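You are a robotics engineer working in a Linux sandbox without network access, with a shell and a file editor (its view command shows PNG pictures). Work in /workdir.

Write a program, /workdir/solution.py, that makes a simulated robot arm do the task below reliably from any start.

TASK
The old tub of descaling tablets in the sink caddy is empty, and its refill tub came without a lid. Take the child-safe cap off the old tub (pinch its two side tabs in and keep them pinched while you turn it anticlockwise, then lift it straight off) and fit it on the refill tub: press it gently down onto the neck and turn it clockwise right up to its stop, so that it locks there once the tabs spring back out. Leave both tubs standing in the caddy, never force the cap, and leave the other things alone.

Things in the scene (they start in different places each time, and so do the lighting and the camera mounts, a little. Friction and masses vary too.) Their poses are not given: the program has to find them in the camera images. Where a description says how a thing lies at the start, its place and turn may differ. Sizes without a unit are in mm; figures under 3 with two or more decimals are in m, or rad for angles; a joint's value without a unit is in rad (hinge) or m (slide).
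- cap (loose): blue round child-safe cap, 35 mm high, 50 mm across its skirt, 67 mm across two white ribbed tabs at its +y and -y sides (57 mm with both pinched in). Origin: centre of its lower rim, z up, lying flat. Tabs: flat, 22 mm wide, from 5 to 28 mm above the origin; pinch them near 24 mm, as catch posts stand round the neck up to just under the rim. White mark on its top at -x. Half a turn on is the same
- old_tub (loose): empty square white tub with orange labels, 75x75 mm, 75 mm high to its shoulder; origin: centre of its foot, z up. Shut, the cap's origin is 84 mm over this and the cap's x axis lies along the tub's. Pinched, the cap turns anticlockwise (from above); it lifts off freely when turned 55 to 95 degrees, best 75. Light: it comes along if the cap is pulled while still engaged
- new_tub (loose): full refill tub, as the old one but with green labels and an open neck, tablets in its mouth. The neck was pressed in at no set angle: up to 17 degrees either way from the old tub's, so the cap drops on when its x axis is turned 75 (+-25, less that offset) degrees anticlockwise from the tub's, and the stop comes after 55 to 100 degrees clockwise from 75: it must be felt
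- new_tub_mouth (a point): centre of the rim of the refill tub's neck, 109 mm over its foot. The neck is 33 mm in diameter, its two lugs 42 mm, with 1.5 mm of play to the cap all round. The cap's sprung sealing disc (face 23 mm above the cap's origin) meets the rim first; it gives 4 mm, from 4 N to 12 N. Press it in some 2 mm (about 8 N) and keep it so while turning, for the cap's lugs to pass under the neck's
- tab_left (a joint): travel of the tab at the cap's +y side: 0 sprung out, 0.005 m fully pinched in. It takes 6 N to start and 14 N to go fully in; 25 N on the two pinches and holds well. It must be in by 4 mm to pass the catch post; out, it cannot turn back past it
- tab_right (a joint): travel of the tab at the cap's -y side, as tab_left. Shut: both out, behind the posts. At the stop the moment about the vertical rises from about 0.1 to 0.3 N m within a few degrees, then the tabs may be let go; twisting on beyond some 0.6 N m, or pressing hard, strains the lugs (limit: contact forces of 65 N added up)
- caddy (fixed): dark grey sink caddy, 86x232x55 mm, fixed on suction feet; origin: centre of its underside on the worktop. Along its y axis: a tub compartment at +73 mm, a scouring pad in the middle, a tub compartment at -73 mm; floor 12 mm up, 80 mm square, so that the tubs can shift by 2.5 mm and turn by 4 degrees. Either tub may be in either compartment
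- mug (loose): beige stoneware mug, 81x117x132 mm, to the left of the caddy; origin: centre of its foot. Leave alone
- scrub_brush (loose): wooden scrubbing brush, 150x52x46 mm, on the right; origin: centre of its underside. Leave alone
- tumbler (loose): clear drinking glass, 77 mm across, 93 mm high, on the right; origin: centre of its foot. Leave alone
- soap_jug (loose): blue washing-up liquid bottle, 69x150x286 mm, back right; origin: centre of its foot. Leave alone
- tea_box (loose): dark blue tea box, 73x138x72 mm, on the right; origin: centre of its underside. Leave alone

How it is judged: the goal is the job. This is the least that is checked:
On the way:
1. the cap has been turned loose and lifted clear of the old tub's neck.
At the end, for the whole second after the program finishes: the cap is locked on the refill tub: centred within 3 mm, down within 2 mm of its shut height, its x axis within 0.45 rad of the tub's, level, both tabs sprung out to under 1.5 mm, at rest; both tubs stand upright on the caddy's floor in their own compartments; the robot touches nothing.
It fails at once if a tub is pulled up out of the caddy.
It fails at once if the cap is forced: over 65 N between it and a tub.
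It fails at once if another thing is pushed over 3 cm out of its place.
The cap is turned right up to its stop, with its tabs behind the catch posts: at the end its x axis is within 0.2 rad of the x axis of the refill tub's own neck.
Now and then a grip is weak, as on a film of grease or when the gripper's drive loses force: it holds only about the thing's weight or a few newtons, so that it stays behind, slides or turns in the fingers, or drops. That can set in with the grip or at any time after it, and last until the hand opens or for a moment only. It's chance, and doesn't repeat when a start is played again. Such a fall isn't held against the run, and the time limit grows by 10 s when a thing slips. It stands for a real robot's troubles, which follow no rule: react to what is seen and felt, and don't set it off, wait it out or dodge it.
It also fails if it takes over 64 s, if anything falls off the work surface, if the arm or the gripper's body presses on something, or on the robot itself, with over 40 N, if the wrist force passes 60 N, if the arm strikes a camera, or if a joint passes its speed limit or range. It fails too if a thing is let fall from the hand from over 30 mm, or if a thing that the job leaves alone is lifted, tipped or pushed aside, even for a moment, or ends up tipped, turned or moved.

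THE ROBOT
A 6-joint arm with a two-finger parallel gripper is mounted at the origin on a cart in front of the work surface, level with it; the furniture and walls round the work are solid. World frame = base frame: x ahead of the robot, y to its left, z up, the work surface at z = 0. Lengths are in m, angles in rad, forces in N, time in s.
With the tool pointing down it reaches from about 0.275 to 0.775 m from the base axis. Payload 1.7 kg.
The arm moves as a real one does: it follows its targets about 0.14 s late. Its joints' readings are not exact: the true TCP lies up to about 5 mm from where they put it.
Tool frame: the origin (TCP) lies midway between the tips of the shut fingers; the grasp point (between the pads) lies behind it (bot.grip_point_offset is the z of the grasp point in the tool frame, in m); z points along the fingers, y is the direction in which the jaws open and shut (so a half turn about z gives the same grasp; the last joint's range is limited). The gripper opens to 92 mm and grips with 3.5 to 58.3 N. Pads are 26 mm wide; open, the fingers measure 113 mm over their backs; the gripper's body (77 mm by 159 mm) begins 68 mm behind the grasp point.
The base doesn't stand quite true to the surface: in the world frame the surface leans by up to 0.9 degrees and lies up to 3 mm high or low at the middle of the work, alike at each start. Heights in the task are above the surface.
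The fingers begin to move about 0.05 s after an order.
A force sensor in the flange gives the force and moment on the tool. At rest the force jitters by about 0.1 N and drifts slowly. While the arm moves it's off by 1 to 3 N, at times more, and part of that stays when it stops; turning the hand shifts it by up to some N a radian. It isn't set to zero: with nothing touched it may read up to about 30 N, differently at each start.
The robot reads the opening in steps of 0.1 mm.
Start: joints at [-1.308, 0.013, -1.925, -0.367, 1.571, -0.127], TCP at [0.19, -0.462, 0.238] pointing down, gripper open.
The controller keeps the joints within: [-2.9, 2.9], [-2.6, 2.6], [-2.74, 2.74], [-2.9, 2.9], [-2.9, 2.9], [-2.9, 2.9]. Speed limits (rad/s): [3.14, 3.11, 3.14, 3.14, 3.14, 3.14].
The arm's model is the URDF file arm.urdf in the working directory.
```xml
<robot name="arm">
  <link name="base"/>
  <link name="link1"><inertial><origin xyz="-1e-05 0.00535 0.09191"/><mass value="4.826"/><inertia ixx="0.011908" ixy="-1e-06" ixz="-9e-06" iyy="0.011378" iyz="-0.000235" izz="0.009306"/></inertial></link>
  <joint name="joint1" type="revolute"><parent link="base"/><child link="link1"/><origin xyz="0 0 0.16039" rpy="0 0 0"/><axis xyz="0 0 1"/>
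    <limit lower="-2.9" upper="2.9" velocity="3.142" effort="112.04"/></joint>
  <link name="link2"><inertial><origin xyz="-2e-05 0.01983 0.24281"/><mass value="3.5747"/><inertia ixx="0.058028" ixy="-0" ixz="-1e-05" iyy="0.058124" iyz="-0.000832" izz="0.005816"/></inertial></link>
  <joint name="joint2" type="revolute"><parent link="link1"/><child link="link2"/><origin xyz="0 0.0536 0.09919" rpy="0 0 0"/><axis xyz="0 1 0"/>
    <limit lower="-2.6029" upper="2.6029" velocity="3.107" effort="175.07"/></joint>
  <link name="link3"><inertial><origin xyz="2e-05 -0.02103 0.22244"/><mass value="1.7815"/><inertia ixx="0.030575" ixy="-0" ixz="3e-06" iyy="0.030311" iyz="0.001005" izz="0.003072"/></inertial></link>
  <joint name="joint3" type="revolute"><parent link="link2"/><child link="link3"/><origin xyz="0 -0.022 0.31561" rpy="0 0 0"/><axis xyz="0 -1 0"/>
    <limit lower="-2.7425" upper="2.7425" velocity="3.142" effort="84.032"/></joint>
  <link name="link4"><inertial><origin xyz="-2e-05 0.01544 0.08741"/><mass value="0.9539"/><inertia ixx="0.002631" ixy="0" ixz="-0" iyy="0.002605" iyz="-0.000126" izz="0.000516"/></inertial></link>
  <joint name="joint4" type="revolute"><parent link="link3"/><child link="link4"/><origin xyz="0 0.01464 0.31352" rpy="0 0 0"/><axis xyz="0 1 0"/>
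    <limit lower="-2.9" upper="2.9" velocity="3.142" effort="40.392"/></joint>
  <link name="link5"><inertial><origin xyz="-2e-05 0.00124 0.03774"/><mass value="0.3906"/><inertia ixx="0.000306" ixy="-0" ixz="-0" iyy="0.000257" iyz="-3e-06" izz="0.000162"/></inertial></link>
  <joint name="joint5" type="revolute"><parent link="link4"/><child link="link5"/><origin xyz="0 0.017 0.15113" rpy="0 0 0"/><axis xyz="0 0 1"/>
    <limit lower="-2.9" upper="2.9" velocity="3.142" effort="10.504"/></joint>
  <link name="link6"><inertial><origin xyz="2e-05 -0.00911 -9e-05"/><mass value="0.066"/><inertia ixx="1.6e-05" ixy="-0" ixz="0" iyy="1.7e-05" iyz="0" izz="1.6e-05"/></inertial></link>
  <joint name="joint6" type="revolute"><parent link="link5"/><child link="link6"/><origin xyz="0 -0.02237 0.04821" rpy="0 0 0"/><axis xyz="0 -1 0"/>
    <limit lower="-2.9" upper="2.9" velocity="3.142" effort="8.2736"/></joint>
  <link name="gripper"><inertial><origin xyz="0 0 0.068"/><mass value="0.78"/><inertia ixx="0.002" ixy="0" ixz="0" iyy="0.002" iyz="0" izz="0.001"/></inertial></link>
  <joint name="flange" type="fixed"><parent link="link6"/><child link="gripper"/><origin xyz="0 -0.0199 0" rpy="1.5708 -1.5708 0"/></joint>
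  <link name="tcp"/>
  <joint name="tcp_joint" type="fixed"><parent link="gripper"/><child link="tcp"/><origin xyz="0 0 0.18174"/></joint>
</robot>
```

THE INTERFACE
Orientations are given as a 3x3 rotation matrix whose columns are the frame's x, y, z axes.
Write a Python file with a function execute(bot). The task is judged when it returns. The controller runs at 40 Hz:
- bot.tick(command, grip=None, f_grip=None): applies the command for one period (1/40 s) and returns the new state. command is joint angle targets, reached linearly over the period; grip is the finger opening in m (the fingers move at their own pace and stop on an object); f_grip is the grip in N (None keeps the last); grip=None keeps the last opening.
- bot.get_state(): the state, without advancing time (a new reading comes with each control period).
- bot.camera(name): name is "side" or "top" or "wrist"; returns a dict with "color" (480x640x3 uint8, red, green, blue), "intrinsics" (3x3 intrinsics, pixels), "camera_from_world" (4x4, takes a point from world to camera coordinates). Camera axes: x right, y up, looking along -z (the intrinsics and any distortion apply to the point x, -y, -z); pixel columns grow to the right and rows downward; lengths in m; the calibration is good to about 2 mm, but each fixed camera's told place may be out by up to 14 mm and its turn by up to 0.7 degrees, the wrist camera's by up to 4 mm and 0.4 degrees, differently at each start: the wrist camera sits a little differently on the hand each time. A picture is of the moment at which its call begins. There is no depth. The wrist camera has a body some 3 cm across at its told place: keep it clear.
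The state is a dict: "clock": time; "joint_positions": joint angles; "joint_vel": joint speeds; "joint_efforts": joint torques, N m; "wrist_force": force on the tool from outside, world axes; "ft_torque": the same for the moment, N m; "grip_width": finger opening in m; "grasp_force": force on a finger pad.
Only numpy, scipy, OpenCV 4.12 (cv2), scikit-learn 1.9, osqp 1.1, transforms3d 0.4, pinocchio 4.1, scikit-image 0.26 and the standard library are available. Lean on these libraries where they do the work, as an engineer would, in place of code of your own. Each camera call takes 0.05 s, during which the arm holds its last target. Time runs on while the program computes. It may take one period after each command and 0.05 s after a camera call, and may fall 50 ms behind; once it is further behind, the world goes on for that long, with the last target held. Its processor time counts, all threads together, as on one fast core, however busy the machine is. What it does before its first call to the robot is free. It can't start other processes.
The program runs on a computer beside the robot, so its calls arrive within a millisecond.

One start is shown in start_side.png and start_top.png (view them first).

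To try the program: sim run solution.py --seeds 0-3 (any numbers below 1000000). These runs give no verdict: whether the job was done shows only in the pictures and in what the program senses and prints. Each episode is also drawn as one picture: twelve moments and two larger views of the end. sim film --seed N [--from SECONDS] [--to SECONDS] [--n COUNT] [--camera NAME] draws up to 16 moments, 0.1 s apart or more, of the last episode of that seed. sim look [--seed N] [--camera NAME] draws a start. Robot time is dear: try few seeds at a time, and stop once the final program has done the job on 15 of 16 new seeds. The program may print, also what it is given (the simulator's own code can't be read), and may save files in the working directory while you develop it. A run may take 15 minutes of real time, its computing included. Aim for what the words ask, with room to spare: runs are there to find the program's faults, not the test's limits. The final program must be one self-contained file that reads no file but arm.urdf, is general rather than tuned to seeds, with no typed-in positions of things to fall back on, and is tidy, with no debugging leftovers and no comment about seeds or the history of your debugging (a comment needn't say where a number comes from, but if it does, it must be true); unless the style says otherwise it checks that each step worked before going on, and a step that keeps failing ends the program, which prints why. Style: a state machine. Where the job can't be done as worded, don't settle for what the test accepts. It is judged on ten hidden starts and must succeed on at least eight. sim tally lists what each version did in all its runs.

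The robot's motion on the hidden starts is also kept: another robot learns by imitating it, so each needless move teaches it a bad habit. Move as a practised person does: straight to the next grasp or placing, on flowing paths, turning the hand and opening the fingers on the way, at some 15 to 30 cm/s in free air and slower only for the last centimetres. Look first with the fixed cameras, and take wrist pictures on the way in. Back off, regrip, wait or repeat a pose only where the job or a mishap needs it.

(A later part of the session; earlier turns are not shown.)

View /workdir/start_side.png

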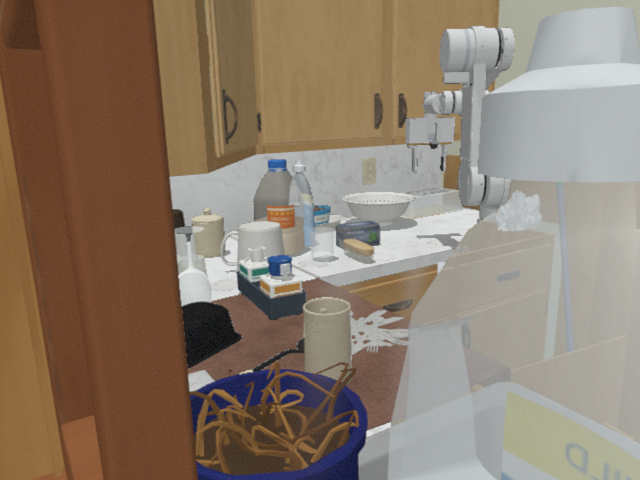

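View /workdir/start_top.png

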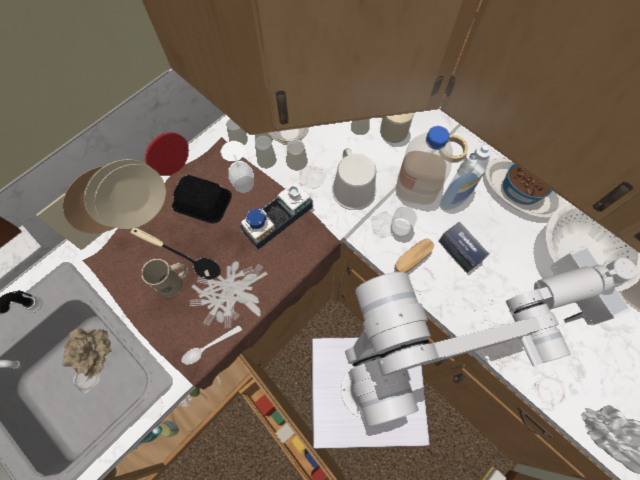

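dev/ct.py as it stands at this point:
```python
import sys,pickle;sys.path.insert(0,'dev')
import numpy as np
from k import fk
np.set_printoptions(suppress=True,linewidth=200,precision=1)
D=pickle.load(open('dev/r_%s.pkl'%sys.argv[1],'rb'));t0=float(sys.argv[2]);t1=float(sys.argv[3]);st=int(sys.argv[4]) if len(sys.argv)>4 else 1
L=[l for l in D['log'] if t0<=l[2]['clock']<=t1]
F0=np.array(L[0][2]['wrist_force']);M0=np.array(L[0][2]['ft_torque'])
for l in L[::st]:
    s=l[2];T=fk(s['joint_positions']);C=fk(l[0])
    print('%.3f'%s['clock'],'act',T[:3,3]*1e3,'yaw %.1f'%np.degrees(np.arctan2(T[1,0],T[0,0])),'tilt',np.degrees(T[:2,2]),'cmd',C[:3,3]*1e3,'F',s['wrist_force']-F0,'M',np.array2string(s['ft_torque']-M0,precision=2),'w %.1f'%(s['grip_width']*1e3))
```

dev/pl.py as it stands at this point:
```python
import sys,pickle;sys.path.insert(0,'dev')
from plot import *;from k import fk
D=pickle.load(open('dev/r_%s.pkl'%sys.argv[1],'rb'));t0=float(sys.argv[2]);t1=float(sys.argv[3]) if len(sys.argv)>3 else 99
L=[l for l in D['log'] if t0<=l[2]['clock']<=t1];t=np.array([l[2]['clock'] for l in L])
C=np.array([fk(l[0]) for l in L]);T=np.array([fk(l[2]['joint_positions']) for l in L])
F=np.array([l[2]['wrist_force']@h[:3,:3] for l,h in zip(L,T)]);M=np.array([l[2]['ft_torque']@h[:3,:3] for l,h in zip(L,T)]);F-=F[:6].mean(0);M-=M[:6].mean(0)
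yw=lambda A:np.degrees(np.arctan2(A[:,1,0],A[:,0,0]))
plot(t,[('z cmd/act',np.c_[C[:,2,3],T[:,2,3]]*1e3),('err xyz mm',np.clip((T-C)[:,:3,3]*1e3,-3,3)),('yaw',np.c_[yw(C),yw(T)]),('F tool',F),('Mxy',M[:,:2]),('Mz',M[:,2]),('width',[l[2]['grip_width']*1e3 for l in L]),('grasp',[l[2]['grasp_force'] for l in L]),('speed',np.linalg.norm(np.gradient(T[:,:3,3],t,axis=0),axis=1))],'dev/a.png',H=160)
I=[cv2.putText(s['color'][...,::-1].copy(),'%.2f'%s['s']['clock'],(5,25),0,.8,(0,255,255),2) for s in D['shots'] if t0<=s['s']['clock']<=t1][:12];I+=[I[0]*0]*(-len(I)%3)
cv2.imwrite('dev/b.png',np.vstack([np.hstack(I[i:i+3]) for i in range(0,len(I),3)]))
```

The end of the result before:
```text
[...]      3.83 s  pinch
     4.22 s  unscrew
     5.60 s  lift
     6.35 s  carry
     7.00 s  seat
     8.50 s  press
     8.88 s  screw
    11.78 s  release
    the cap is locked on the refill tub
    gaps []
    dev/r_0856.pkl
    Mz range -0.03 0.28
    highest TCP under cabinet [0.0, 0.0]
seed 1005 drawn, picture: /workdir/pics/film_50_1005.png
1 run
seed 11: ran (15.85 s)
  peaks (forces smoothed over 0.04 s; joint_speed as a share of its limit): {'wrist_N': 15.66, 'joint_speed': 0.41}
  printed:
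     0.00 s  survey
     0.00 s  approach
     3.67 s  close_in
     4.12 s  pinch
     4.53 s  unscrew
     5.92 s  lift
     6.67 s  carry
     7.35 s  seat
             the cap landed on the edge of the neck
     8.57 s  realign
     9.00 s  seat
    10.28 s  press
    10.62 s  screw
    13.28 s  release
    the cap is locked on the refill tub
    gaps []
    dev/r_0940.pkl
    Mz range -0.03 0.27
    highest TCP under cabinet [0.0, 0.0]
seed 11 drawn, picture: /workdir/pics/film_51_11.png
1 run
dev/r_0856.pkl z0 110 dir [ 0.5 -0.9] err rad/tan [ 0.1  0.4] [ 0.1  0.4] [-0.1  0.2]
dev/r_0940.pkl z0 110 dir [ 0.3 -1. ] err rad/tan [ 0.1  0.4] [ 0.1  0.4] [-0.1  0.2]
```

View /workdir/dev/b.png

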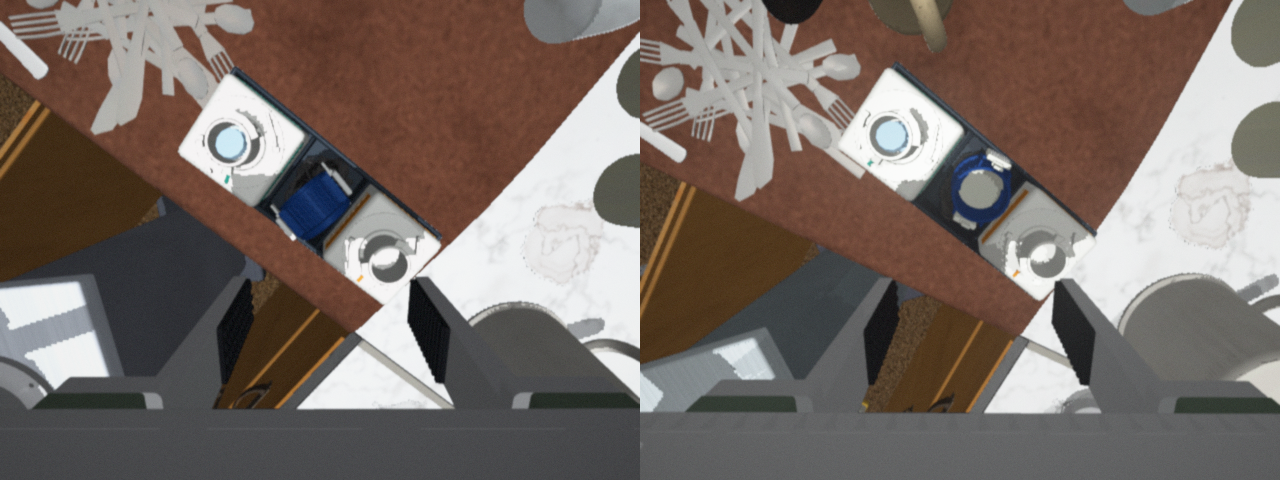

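```bash
cd /workdir && python dev/ct.py 0940 8.0 10.7 3; python dev/pl.py 0940 1 9.5
```

View /workdir/dev/b.png

```text
8.000 act [512.3 218.  147.5] yaw 115.4 tilt [0.1 0. ] cmd [511.6 217.3 140.3] F [0. 0. 0.] M [0. 0. 0.] w 56.3
8.075 act [511.8 217.9 143.3] yaw 115.5 tilt [0.1 0. ] cmd [511.6 217.3 136.9] F [-0.1 -0.6 -1.2] M [ 0.    0.01 -0.  ] w 56.3
8.150 act [511.5 217.8 139.5] yaw 115.5 tilt [0. 0.] cmd [511.6 217.3 133.5] F [ 1.1 -0.1 -1.2] M [0.   0.02 0.  ] w 56.3
8.225 act [511.5 217.8 136. ] yaw 115.5 tilt [0. 0.] cmd [511.6 217.3 130.2] F [ 0.6 -0.4 -0.4] M [-0.01  0.   -0.  ] w 56.3
8.300 act [511.5 217.8 132.6] yaw 115.5 tilt [0. 0.] cmd [511.6 217.3 126.8] F [-0.9 -0.3 -0.5] M [ 0.06  0.29 -0.01] w 56.3
8.375 act [511.4 217.6 129. ] yaw 115.4 tilt [-0. -0.] cmd [511.6 217.3 123.4] F [-1.6 -0.9 -0.8] M [0.05 0.26 0.  ] w 56.3
8.450 act [511.4 217.5 125.6] yaw 115.4 tilt [-0. -0.] cmd [511.6 217.3 120. ] F [-1.8 -0.  -0.6] M [0.08 0.32 0.  ] w 56.3
8.525 act [511.4 217.5 122.2] yaw 115.4 tilt [-0. -0.] cmd [511.6 217.3 116.7] F [-1.4 -0.  -1.2] M [ 0.09  0.37 -0.01] w 56.3
8.600 act [512.2 217.8 119.9] yaw 115.4 tilt [0.1 0.1] cmd [511.7 217.6 120.3] F [-8.4 -1.3 13.3] M [0.13 1.8  0.06] w 56.5
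8.675 act [512.7 218.  119.3] yaw 115.4 tilt [0.2 0.1] cmd [511.7 217.6 120.7] F [-0.8  0.6  0.2] M [ 0.09  0.18 -0.  ] w 56.3
8.750 act [511.7 217.7 118.3] yaw 115.4 tilt [-0.  0.] cmd [511.7 217.6 121.8] F [-0.8  2.  -0.4] M [ 0.43  0.18 -0.01] w 56.3
8.825 act [510.8 217.4 117.7] yaw 115.4 tilt [-0.2 -0. ] cmd [511.7 217.6 123.3] F [ 0.5  2.1 -0.7] M [ 0.51  0.   -0.02] w 56.3
8.900 act [510.1 217.2 118.4] yaw 115.4 tilt [-0.4 -0.1] cmd [511.7 217.6 124.2] F [ 0.8  1.9 -2. ] M [ 0.43 -0.08 -0.01] w 56.3
8.975 act [510.4 217.3 120.6] yaw 115.4 tilt [-0.3 -0. ] cmd [511.7 217.6 124.3] F [ 0.8  1.1 -1.8] M [ 0.31 -0.18 -0.01] w 56.3
9.100 act [511.4 217.4 123.5] yaw 115.4 tilt [-0. -0.] cmd [511.6 217.6 124.3] F [ 0.3 -0.9 -1.4] M [-0.02  0.   -0.  ] w 56.3
9.175 act [511.5 217.4 123.8] yaw 115.4 tilt [-0. -0.] cmd [511.2 218.1 124.3] F [ 0.1 -0.5 -1.1] M [ 0. -0.  0.] w 56.3
9.250 act [511.4 217.4 123.9] yaw 115.4 tilt [-0. -0.] cmd [510.5 218.8 124.3] F [ 0.  -0.8 -1.5] M [-0.02  0.01 -0.01] w 56.3
9.325 act [511.5 217.4 124.2] yaw 115.1 tilt [ 0. -0.] cmd [510.3 219.1 124.3] F [ 0.2 -0.1 -1.3] M [-0.01  0.02 -0.01] w 56.3
9.400 act [511.6 217.4 124.6] yaw 114.8 tilt [0. 0.] cmd [510.3 219.1 124.3] F [-0.4  0.3 -1.6] M [-0.    0.15  0.  ] w 56.3
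9.475 act [511.7 217.4 124.9] yaw 114.7 tilt [0.1 0. ] cmd [510.3 219.1 124.3] F [-1.2 -0.1 -1.9] M [0.01 0.25 0.01] w 56.3
9.550 act [511.7 217.4 124.9] yaw 114.7 tilt [0.1 0. ] cmd [510.3 219.1 124.3] F [-1.3  0.1 -1.8] M [-0.02  0.27 -0.  ] w 56.3
9.625 act [511.6 217.7 124.9] yaw 114.7 tilt [0.1 0. ] cmd [510.3 219.1 124.3] F [ 0.  -0.3 -1.6] M [-0.01  0.02 -0.01] w 56.3
9.700 act [511.4 218.1 125. ] yaw 114.7 tilt [0.1 0. ] cmd [510.3 219.1 123.9] F [ 0.2 -0.6 -1.3] M [ 0.   -0.   -0.01] w 56.3
9.775 act [511.1 218.5 124.8] yaw 114.7 tilt [0.1 0. ] cmd [510.3 219.1 122.7] F [ 0.2  0.1 -1.1] M [-0.01 -0.   -0.01] w 56.3
9.850 act [510.5 218.6 124.3] yaw 114.8 tilt [ 0. -0.] cmd [510.3 219.1 120.5] F [-0.1 -0.3 -0.9] M [ 0.    0.01 -0.01] w 56.3
9.925 act [510.8 218.9 124.3] yaw 114.8 tilt [0.2 0. ] cmd [510.3 219.1 117.7] F [-0.4 -0.6 -0.4] M [-0.    0.   -0.01] w 56.3
10.000 act [511.1 219.1 122.6] yaw 114.8 tilt [0.3 0.1] cmd [510.3 219.1 114.9] F [ 0.2  0.3 -0.9] M [-0.01  0.   -0.01] w 56.3
10.075 act [510.8 219.1 118.9] yaw 114.8 tilt [0.2 0. ] cmd [510.3 219.1 112.6] F [ 0.4 -0.2 -0.3] M [-0.    0.01 -0.02] w 56.3
10.150 act [510.3 219.  115. ] yaw 114.8 tilt [ 0. -0.] cmd [510.3 219.1 111.3] F [ 0.8  0.2 -0.6] M [-0.    0.02 -0.01] w 56.3
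10.225 act [510.  218.9 112.3] yaw 114.8 tilt [-0. -0.] cmd [510.3 219.1 110.8] F [ 0.6 -1.5  2.9] M [-0.21  0.01 -0.01] w 56.5
10.300 act [510.7 219.1 111.9] yaw 114.8 tilt [0.1 0. ] cmd [510.3 219.1 110.7] F [-0.1 -1.   4.3] M [-0.13  0.15 -0.01] w 56.5
10.375 act [510.9 219.2 111.9] yaw 114.8 tilt [0.1 0. ] cmd [510.3 219.1 109.8] F [-0.3 -0.6  4.1] M [-0.15  0.16 -0.01] w 56.5
10.450 act [511.2 219.2 111.7] yaw 114.8 tilt [0.2 0. ] cmd [510.3 219.1 108.9] F [-0.5 -0.3  4.4] M [-0.16  0.16 -0.01] w 56.5
10.525 act [511.2 219.3 111. ] yaw 114.8 tilt [0.2 0. ] cmd [510.3 219.1 108.1] F [-0.1 -0.2  5.6] M [-0.18  0.18 -0.01] w 56.5
10.600 act [511.3 219.3 110.2] yaw 114.8 tilt [0.2 0. ] cmd [510.3 219.1 107.6] F [-0.7 -1.1  7.2] M [-0.22  0.21 -0.02] w 56.5
10.675 act [511.5 219.4 109.8] yaw 114.8 tilt [0.3 0.1] cmd [510.3 219.1 107.4] F [-0.7 -0.8  8.5] M [-0.25  0.22 -0.01] w 56.5
```

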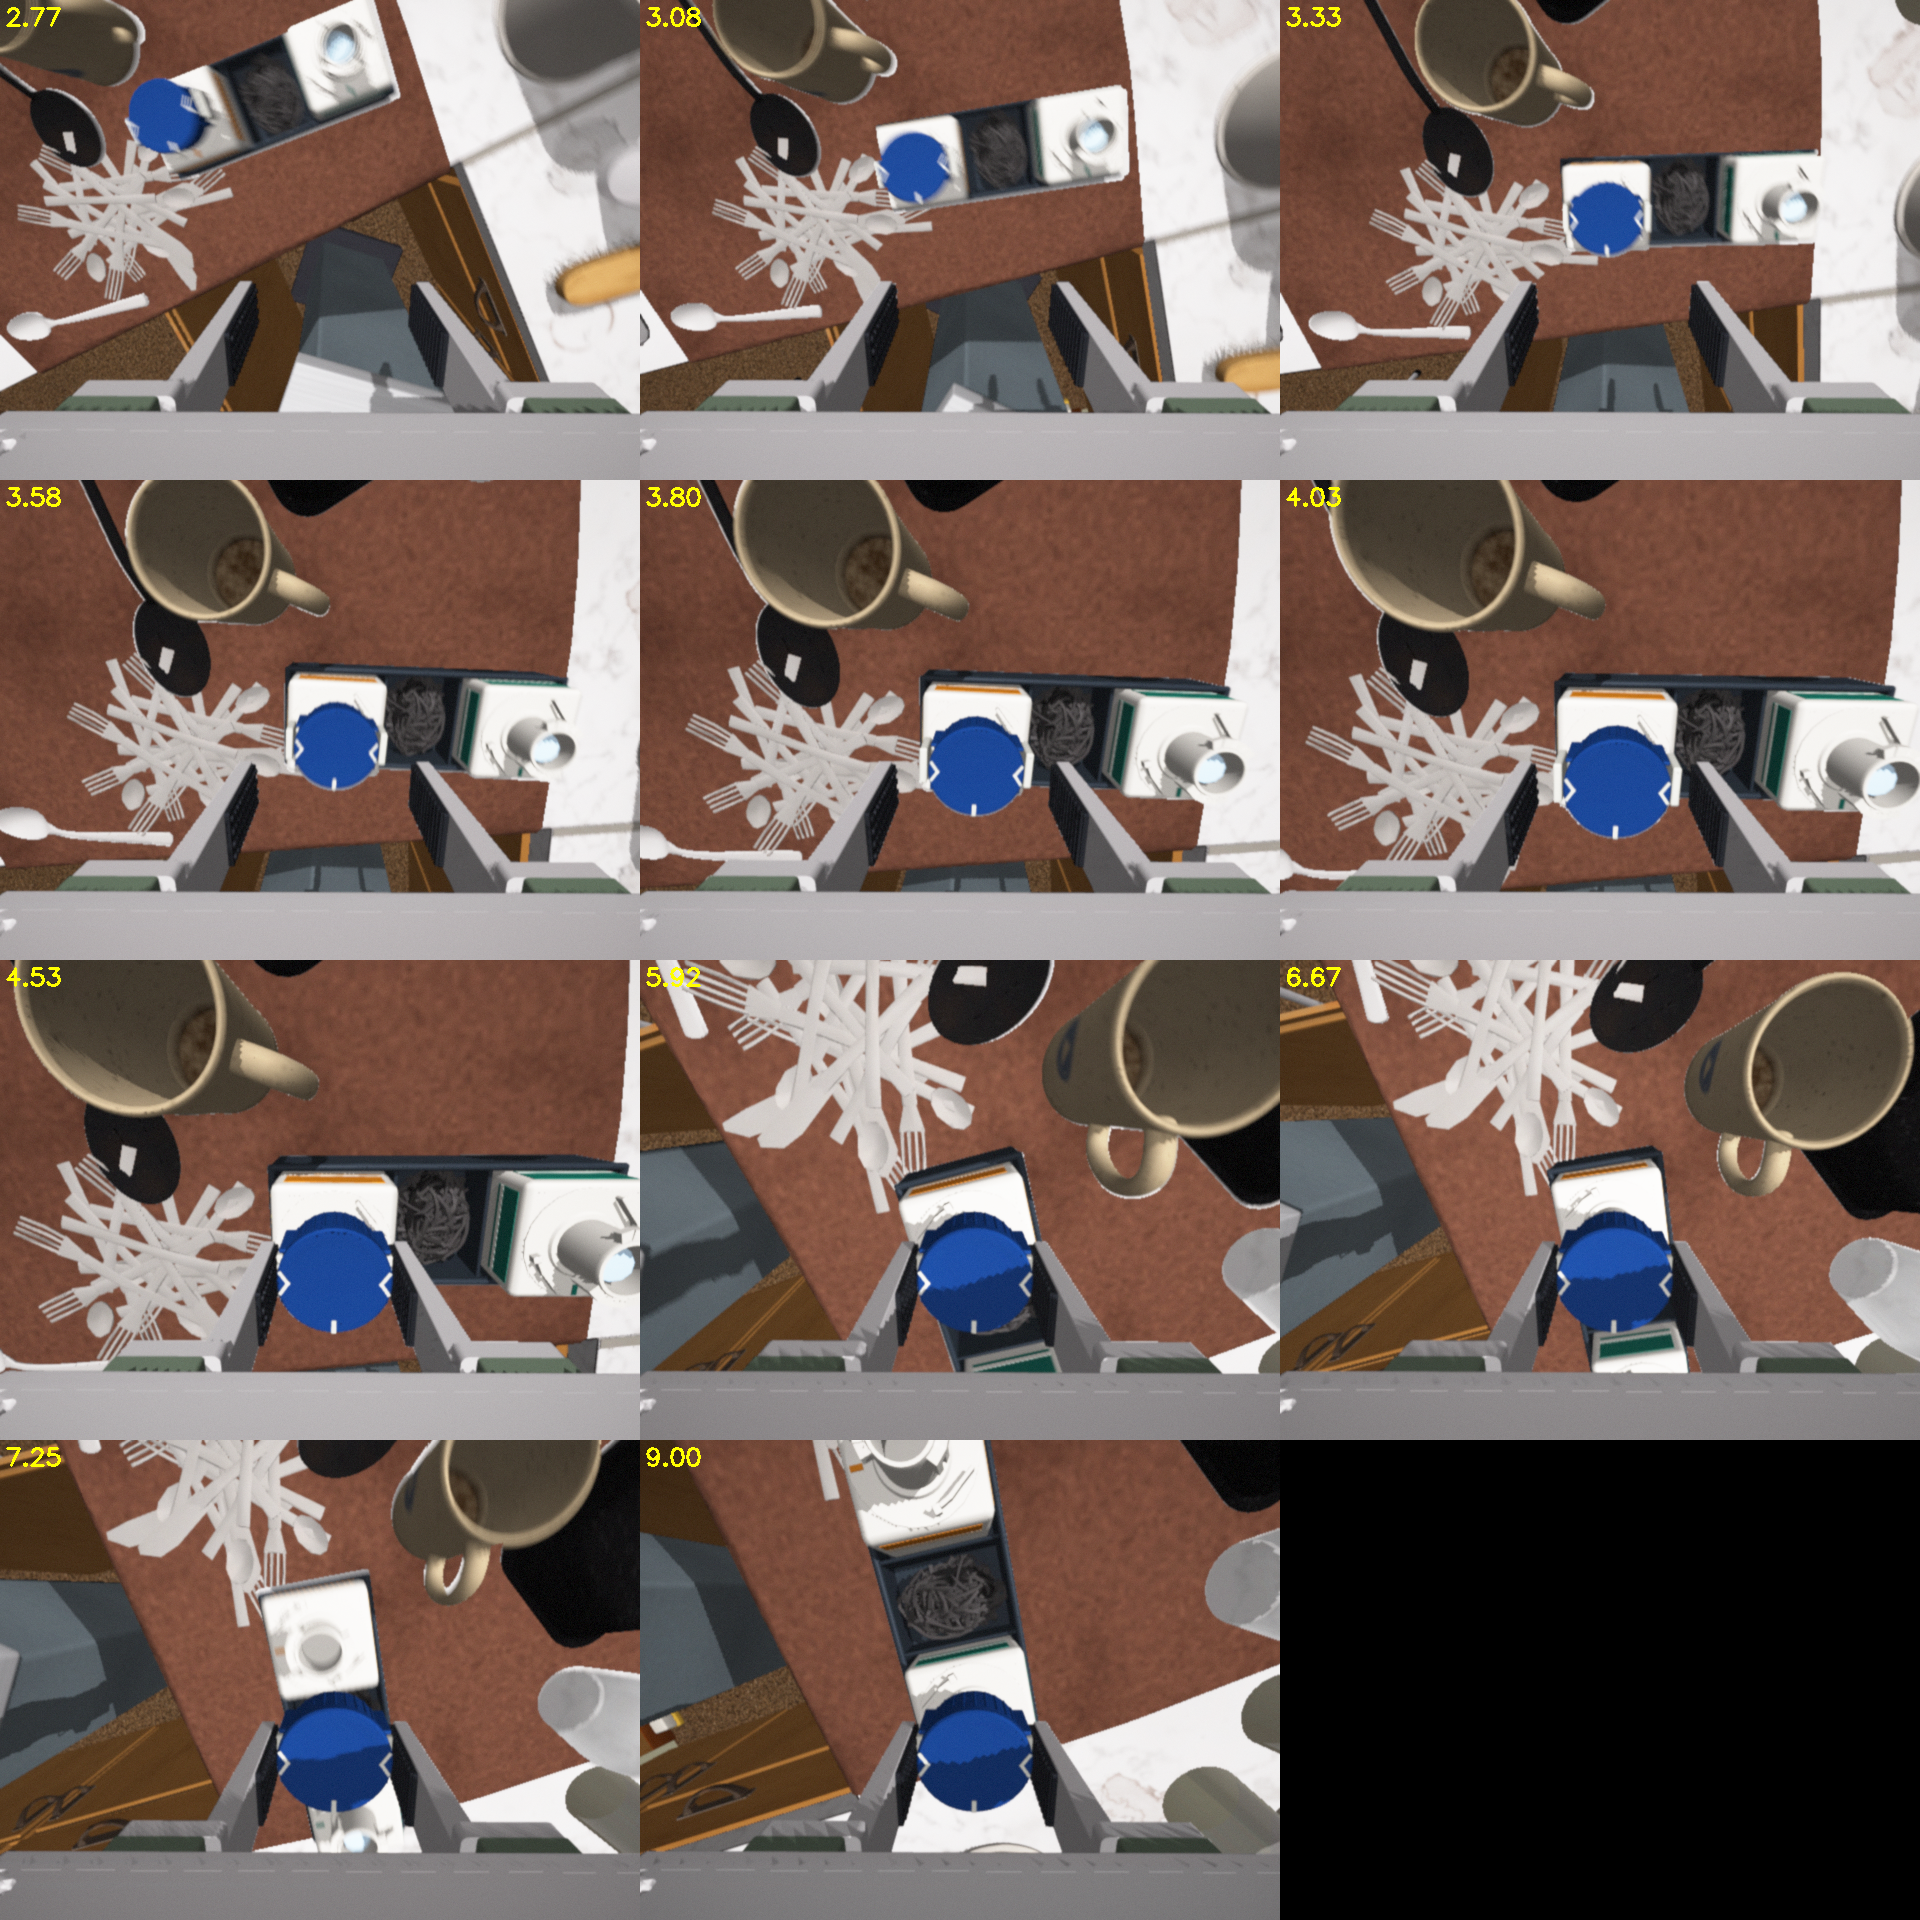

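```bash
cd /workdir && md5sum solution.py; sim run solution.py --seeds 2000-2007 | grep -v -E " s  (survey|approach|close_in|unscrew|lift|carry|press)$|printed:|drawn"; ls -t pics | head -8
```

```text
91d784f2d04183ed9a3a7d9a9a2af1da  solution.py
seed 2000: ran (14.22 s)
  peaks (forces smoothed over 0.04 s; joint_speed as a share of its limit): {'wrist_N': 11.33, 'joint_speed': 0.41}
     3.95 s  pinch
     7.15 s  seat
     8.97 s  screw
    11.65 s  release
    the cap is locked on the refill tub
seed 2001: ran (14.05 s)
  peaks (forces smoothed over 0.04 s; joint_speed as a share of its limit): {'wrist_N': 13.62, 'joint_speed': 0.41}
     3.98 s  pinch
     7.15 s  seat
     8.97 s  screw
    11.47 s  release
    the cap is locked on the refill tub
seed 2002: ran (13.77 s)
  peaks (forces smoothed over 0.04 s; joint_speed as a share of its limit): {'wrist_N': 11.71, 'joint_speed': 0.41}
     3.77 s  pinch
     6.97 s  seat
     8.88 s  screw
    11.20 s  release
    the cap is locked on the refill tub
seed 2003: ran (14.32 s)
  peaks (forces smoothed over 0.04 s; joint_speed as a share of its limit): {'wrist_N': 11.4, 'joint_speed': 0.41}
     4.10 s  pinch
     7.28 s  seat
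     9.10 s  screw
    11.75 s  release
    the cap is locked on the refill tub
seed 2004: ran (13.67 s)
  peaks (forces smoothed over 0.04 s; joint_speed as a share of its limit): {'wrist_N': 9.44, 'joint_speed': 0.41}
     3.75 s  pinch
     7.22 s  seat
     8.85 s  screw
    11.10 s  release
    the cap is locked on the refill tub
seed 2005: ran (14.25 s)
  peaks (forces smoothed over 0.04 s; joint_speed as a share of its limit): {'wrist_N': 12.36, 'joint_speed': 0.41}
     3.75 s  pinch
     6.92 s  seat
     8.85 s  screw
    11.68 s  release
    the cap is locked on the refill tub
seed 2006: ran (14.4 s)
  peaks (forces smoothed over 0.04 s; joint_speed as a share of its limit): {'wrist_N': 12.68, 'joint_speed': 0.41}
     4.25 s  pinch
     7.45 s  seat
     9.25 s  screw
    11.82 s  release
    the cap is locked on the refill tub
seed 2007: ran (14.42 s)
  peaks (forces smoothed over 0.04 s; joint_speed as a share of its limit): {'wrist_N': 9.11, 'joint_speed': 0.41}
     4.20 s  pinch
     7.50 s  seat
     9.15 s  screw
    11.85 s  release
    the cap is locked on the refill tub
8 run
film_59_2007.png
film_59_2006.png
film_59_2005.png
film_59_2004.png
film_59_2003.png
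film_59_2002.png
film_59_2001.png
film_59_2000.png
```

```bash
cd /workdir && sim run solution.py --seeds 2008-2015 | grep -v -E " s  (survey|approach|close_in|unscrew|lift|carry|press)$|printed:|drawn"; python - <<'E'
import cv2,glob,numpy as np
I=[]
for s in range(2000,2016):
    im=cv2.imread(sorted(glob.glob(f'pics/film_*_{s}.png'))[-1])[675:,:600]
    I.append(cv2.putText(cv2.resize(im,(480,360)),str(s),(380,340),0,.9,(0,255,255),2))
cv2.imwrite('dev/c.png',np.vstack([np.hstack(I[i:i+4]) for i in range(0,16,4)]))
E
```

View /workdir/dev/c.png

```text
seed 2008: ran (13.82 s)
  peaks (forces smoothed over 0.04 s; joint_speed as a share of its limit): {'wrist_N': 11.94, 'joint_speed': 0.41}
     3.73 s  pinch
     6.90 s  seat
     8.80 s  screw
    11.25 s  release
    the cap is locked on the refill tub
seed 2009: ran (13.72 s)
  peaks (forces smoothed over 0.04 s; joint_speed as a share of its limit): {'wrist_N': 10.45, 'joint_speed': 0.41}
     3.73 s  pinch
     6.92 s  seat
     8.82 s  screw
    11.15 s  release
    the cap is locked on the refill tub
seed 2010: ran (14.42 s)
  peaks (forces smoothed over 0.04 s; joint_speed as a share of its limit): {'wrist_N': 9.32, 'joint_speed': 0.41}
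     4.05 s  pinch
     7.22 s  seat
     9.03 s  screw
    11.85 s  release
    the cap is locked on the refill tub
seed 2011: ran (14.4 s)
  peaks (forces smoothed over 0.04 s; joint_speed as a share of its limit): {'wrist_N': 11.66, 'joint_speed': 0.41}
     3.90 s  pinch
     7.08 s  seat
     8.88 s  screw
    11.82 s  release
    the cap is locked on the refill tub
seed 2012: ran (15.35 s)
  peaks (forces smoothed over 0.04 s; joint_speed as a share of its limit): {'wrist_N': 15.48, 'joint_speed': 0.41}
     3.88 s  pinch
     7.05 s  seat
             the cap landed on the edge of the neck
     8.30 s  realign
     8.72 s  seat
    10.35 s  screw
    12.78 s  release
    the cap is locked on the refill tub
seed 2013: ran (13.47 s)
  peaks (forces smoothed over 0.04 s; joint_speed as a share of its limit): {'wrist_N': 10.45, 'joint_speed': 0.41}
     3.65 s  pinch
     6.80 s  seat
     8.68 s  screw
    10.90 s  release
    the cap is locked on the refill tub
seed 2014: ran (14.2 s)
  peaks (forces smoothed over 0.04 s; joint_speed as a share of its limit): {'wrist_N': 11.16, 'joint_speed': 0.41}
     4.05 s  pinch
     7.20 s  seat
     9.03 s  screw
    11.62 s  release
    the cap is locked on the refill tub
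seed 2015: ran (14.4 s)
  peaks (forces smoothed over 0.04 s; joint_speed as a share of its limit): {'wrist_N': 9.58, 'joint_speed': 0.41}
     4.05 s  pinch
     7.22 s  seat
     9.12 s  screw
    11.82 s  release
    the cap is locked on the refill tub
8 run
```

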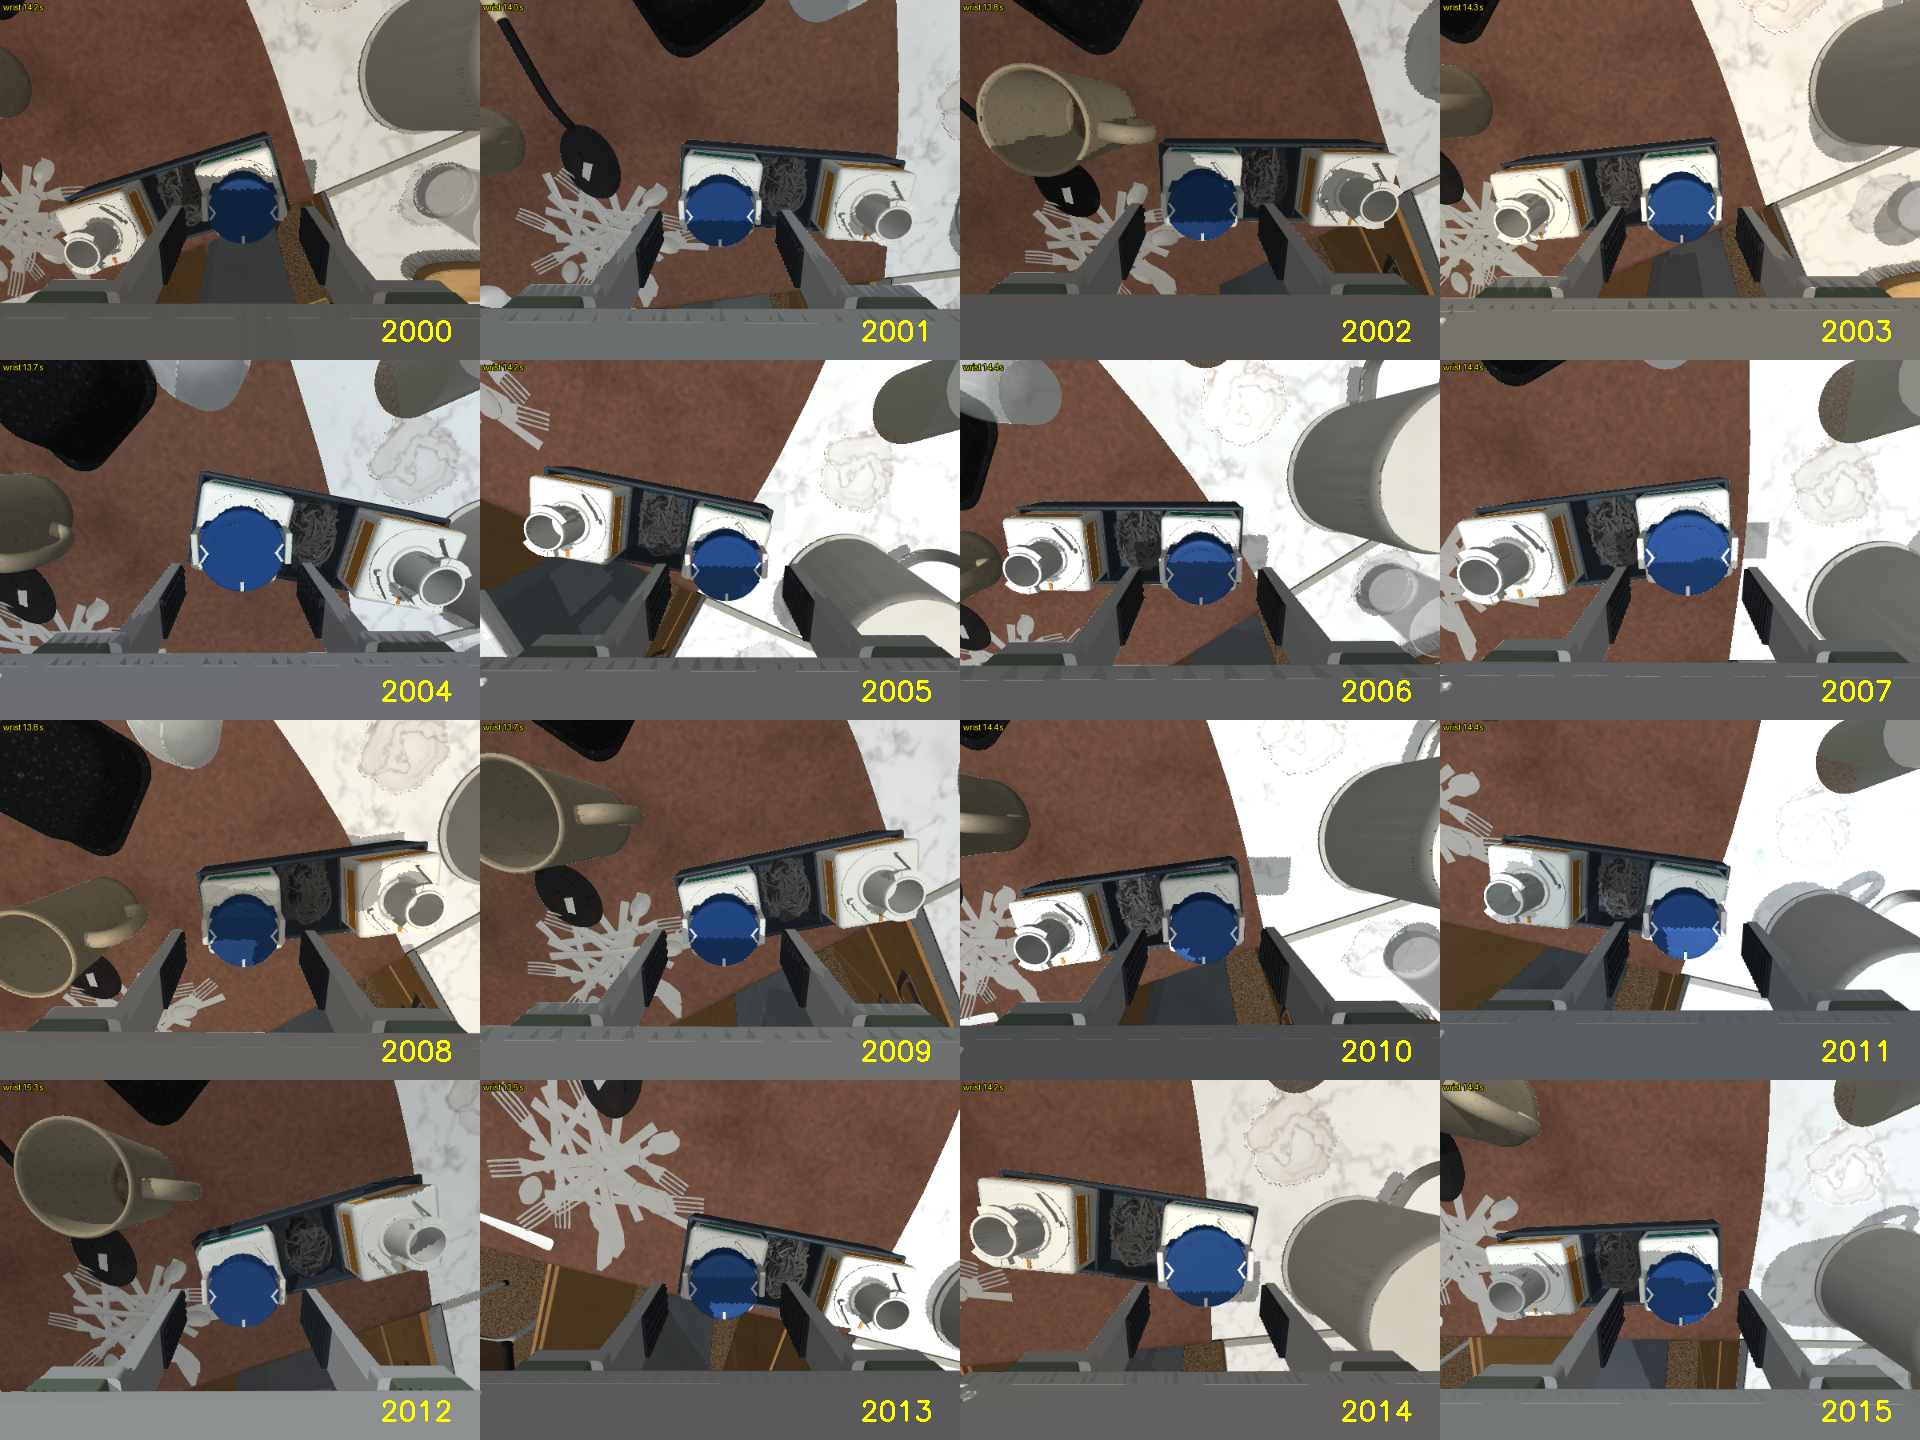

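```bash
cd /workdir && md5sum solution.py; sim tally | tail -25; grep -n "open(\|DBG\|seed\|dev/" solution.py; sed -n 1,66p solution.py
```

```text
91d784f2d04183ed9a3a7d9a9a2af1da  solution.py
versions 1-11: 25 runs
version 12, dev/recorded.py: 1 runs, on seeds 15; peak wrist force 18 N, highest fall 16 mm, largest shift of a thing to be left alone 1 mm
version 13, dev/recorded.py: 6 runs, on seeds 11,15-19; peak wrist force 15 N, highest fall 0 mm, largest shift of a thing to be left alone 2 mm
version 14, dev/recorded.py: 1 runs, on seeds 19; peak wrist force 10 N, highest fall 0 mm, largest shift of a thing to be left alone 2 mm
version 15, dev/recorded.py: 1 runs, on seeds 20; peak wrist force 12 N, highest fall 3 mm, largest shift of a thing to be left alone 1 mm
version 16, dev/recorded.py: 1 runs, on seeds 21; peak wrist force 12 N, highest fall 3 mm, largest shift of a thing to be left alone 0 mm
version 17, dev/recorded.py: 1 runs, on seeds 22; peak wrist force 13 N, highest fall 0 mm, largest shift of a thing to be left alone 2 mm
version 18, solution.py: 10 runs, on seeds 1000-1009; peak wrist force 30 N, highest fall 0 mm, largest shift of a thing to be left alone 2 mm
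version 19, dev/recorded.py: 1 runs, on seeds 1001; peak wrist force 17 N, highest fall 0 mm, largest shift of a thing to be left alone 1 mm
version 20, dev/recorded.py: 1 runs, on seeds 66; peak wrist force 9 N, highest fall 0 mm, largest shift of a thing to be left alone 0 mm
version 21, dev/recorded.py: 1 runs, on seeds 1005; peak wrist force 31 N, highest fall 0 mm, largest shift of a thing to be left alone 2 mm
version 22, dev/recorded.py: 2 runs, on seeds 11,1005; peak wrist force 16 N, highest fall 0 mm, largest shift of a thing to be left alone 2 mm
version 23, solution.py as it stands: 16 runs, on seeds 2000-2015; peak wrist force 16 N, highest fall 0 mm, largest shift of a thing to be left alone 2 mm
"""Move the child-safe cap from the old tub to the refill tub.

The top camera finds the caddy. Wrist pictures taken on the way in are fitted
together for the cap, the refill's neck and the wrist camera's own mounting.
The sealing disc and the stop are then felt with the force sensor.

    survey > approach > close_in > pinch > unscrew > lift > carry > seat > press > screw > release

After a mishap, inspect, put_back, regrip, back_off and recover lead back to pinch,
which goes on from wherever the cap then rests; realign leads back to seat.

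A pose is (x, y, z, yaw), with the tool pointing straight down.
"""
from collections import Counter, deque
from dataclasses import dataclass, replace

import cv2
import numpy as np
import pinocchio as pin
from scipy.optimize import least_squares

cv2.setNumThreads(1)

DT = 0.025
LAG = 0.14                  # of the arm behind its targets
REVERSAL_SLACK = np.array([0, 0.006, 0.005, 0.005, 0, 0])   # joint travel lost to friction on reversing
deg = np.radians

# Heights above the work surface, and distances within the caddy.
SHOULDER_Z = 0.087
MOUTH_Z = 0.121
SHUT_TOP_Z = 0.131
TUB_SPACING = 0.146
TUB_PLAY = deg(4)
ON_NECK = 0.015             # a cap this close to a neck's axis may be engaged
BORE = 0.0135               # inner radius of the neck
NECK_MARK = 0.030           # radius at which the green mark shows the neck's -x

# The cap is located by its top face.
CAP_HEIGHT = 0.035
SHUT_RISE = SHUT_TOP_Z - MOUTH_Z
CHEVRON = 0.0241            # from the centre to each white chevron
FREE_TURN = deg(75)

# The hand.
PAD_CORNER = (0.013, 0.002, -0.0515)   # upper corner: tool x, depth behind the face, tool z
SENSOR_LEVER = 0.185        # from the force sensor down to the held cap
OPEN = 0.080
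CLOSED = 0.048
PINCHED = (0.055, 0.0585)   # openings at which both tabs are held in
TABS_OUT = 0.0645
GRIP_FORCE = 25.0
PRESS_FORCE = 9.0
STOP_MOMENT = 0.27
CREEP = deg(8)              # turning speed while feeling for the stop
PINCH_DEPTH = 0.011         # from the cap's top down to the grasp point
CLEARANCE = 0.023           # of the carried cap's rim over the necks
LOOKOUT_Z = 0.20
AIRBORNE_Z = 0.125          # with the TCP above this, the hand is in free air

# The wall cabinet overhangs the back of the worktop. Within the hand's radius of
# its front the TCP stays low: the cap is pinched deeper and carried closer.
CABINET_NORMAL = np.array([0.990, 0.144])
CABINET_FRONT = 0.678       # along the normal
HAND_RADIUS = 0.098         # body and wrist camera, with a margin
HEADROOM = 0.011            # highest TCP under the cabinet, over the mouth
```

```bash
cd /workdir && cat > dev/idle.py <<'E'
def execute(bot):
    q = bot.get_state()["joint_positions"]
    for _ in range(580):
        bot.tick(q)
E
sim run dev/idle.py --seeds 1005; sim tally | tail -4; md5sum solution.py
```

```text
seed 1005: ran (15.8 s)
  peaks (forces smoothed over 0.04 s; joint_speed as a share of its limit): {'wrist_N': 0.02, 'joint_speed': 0.0}
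seed 1005 drawn, picture: /workdir/pics/film_68_1005.png
1 run
version 21, dev/recorded.py: 1 runs, on seeds 1005; peak wrist force 31 N, highest fall 0 mm, largest shift of a thing to be left alone 2 mm
version 22, dev/recorded.py: 2 runs, on seeds 11,1005; peak wrist force 16 N, highest fall 0 mm, largest shift of a thing to be left alone 2 mm
version 23, solution.py as it stands: 16 runs, on seeds 2000-2015; peak wrist force 16 N, highest fall 0 mm, largest shift of a thing to be left alone 2 mm
version 24, dev/idle.py: 1 runs, on seeds 1005; peak wrist force 0 N, highest fall 0 mm, largest shift of a thing to be left alone 2 mm
91d784f2d04183ed9a3a7d9a9a2af1da  solution.py
```

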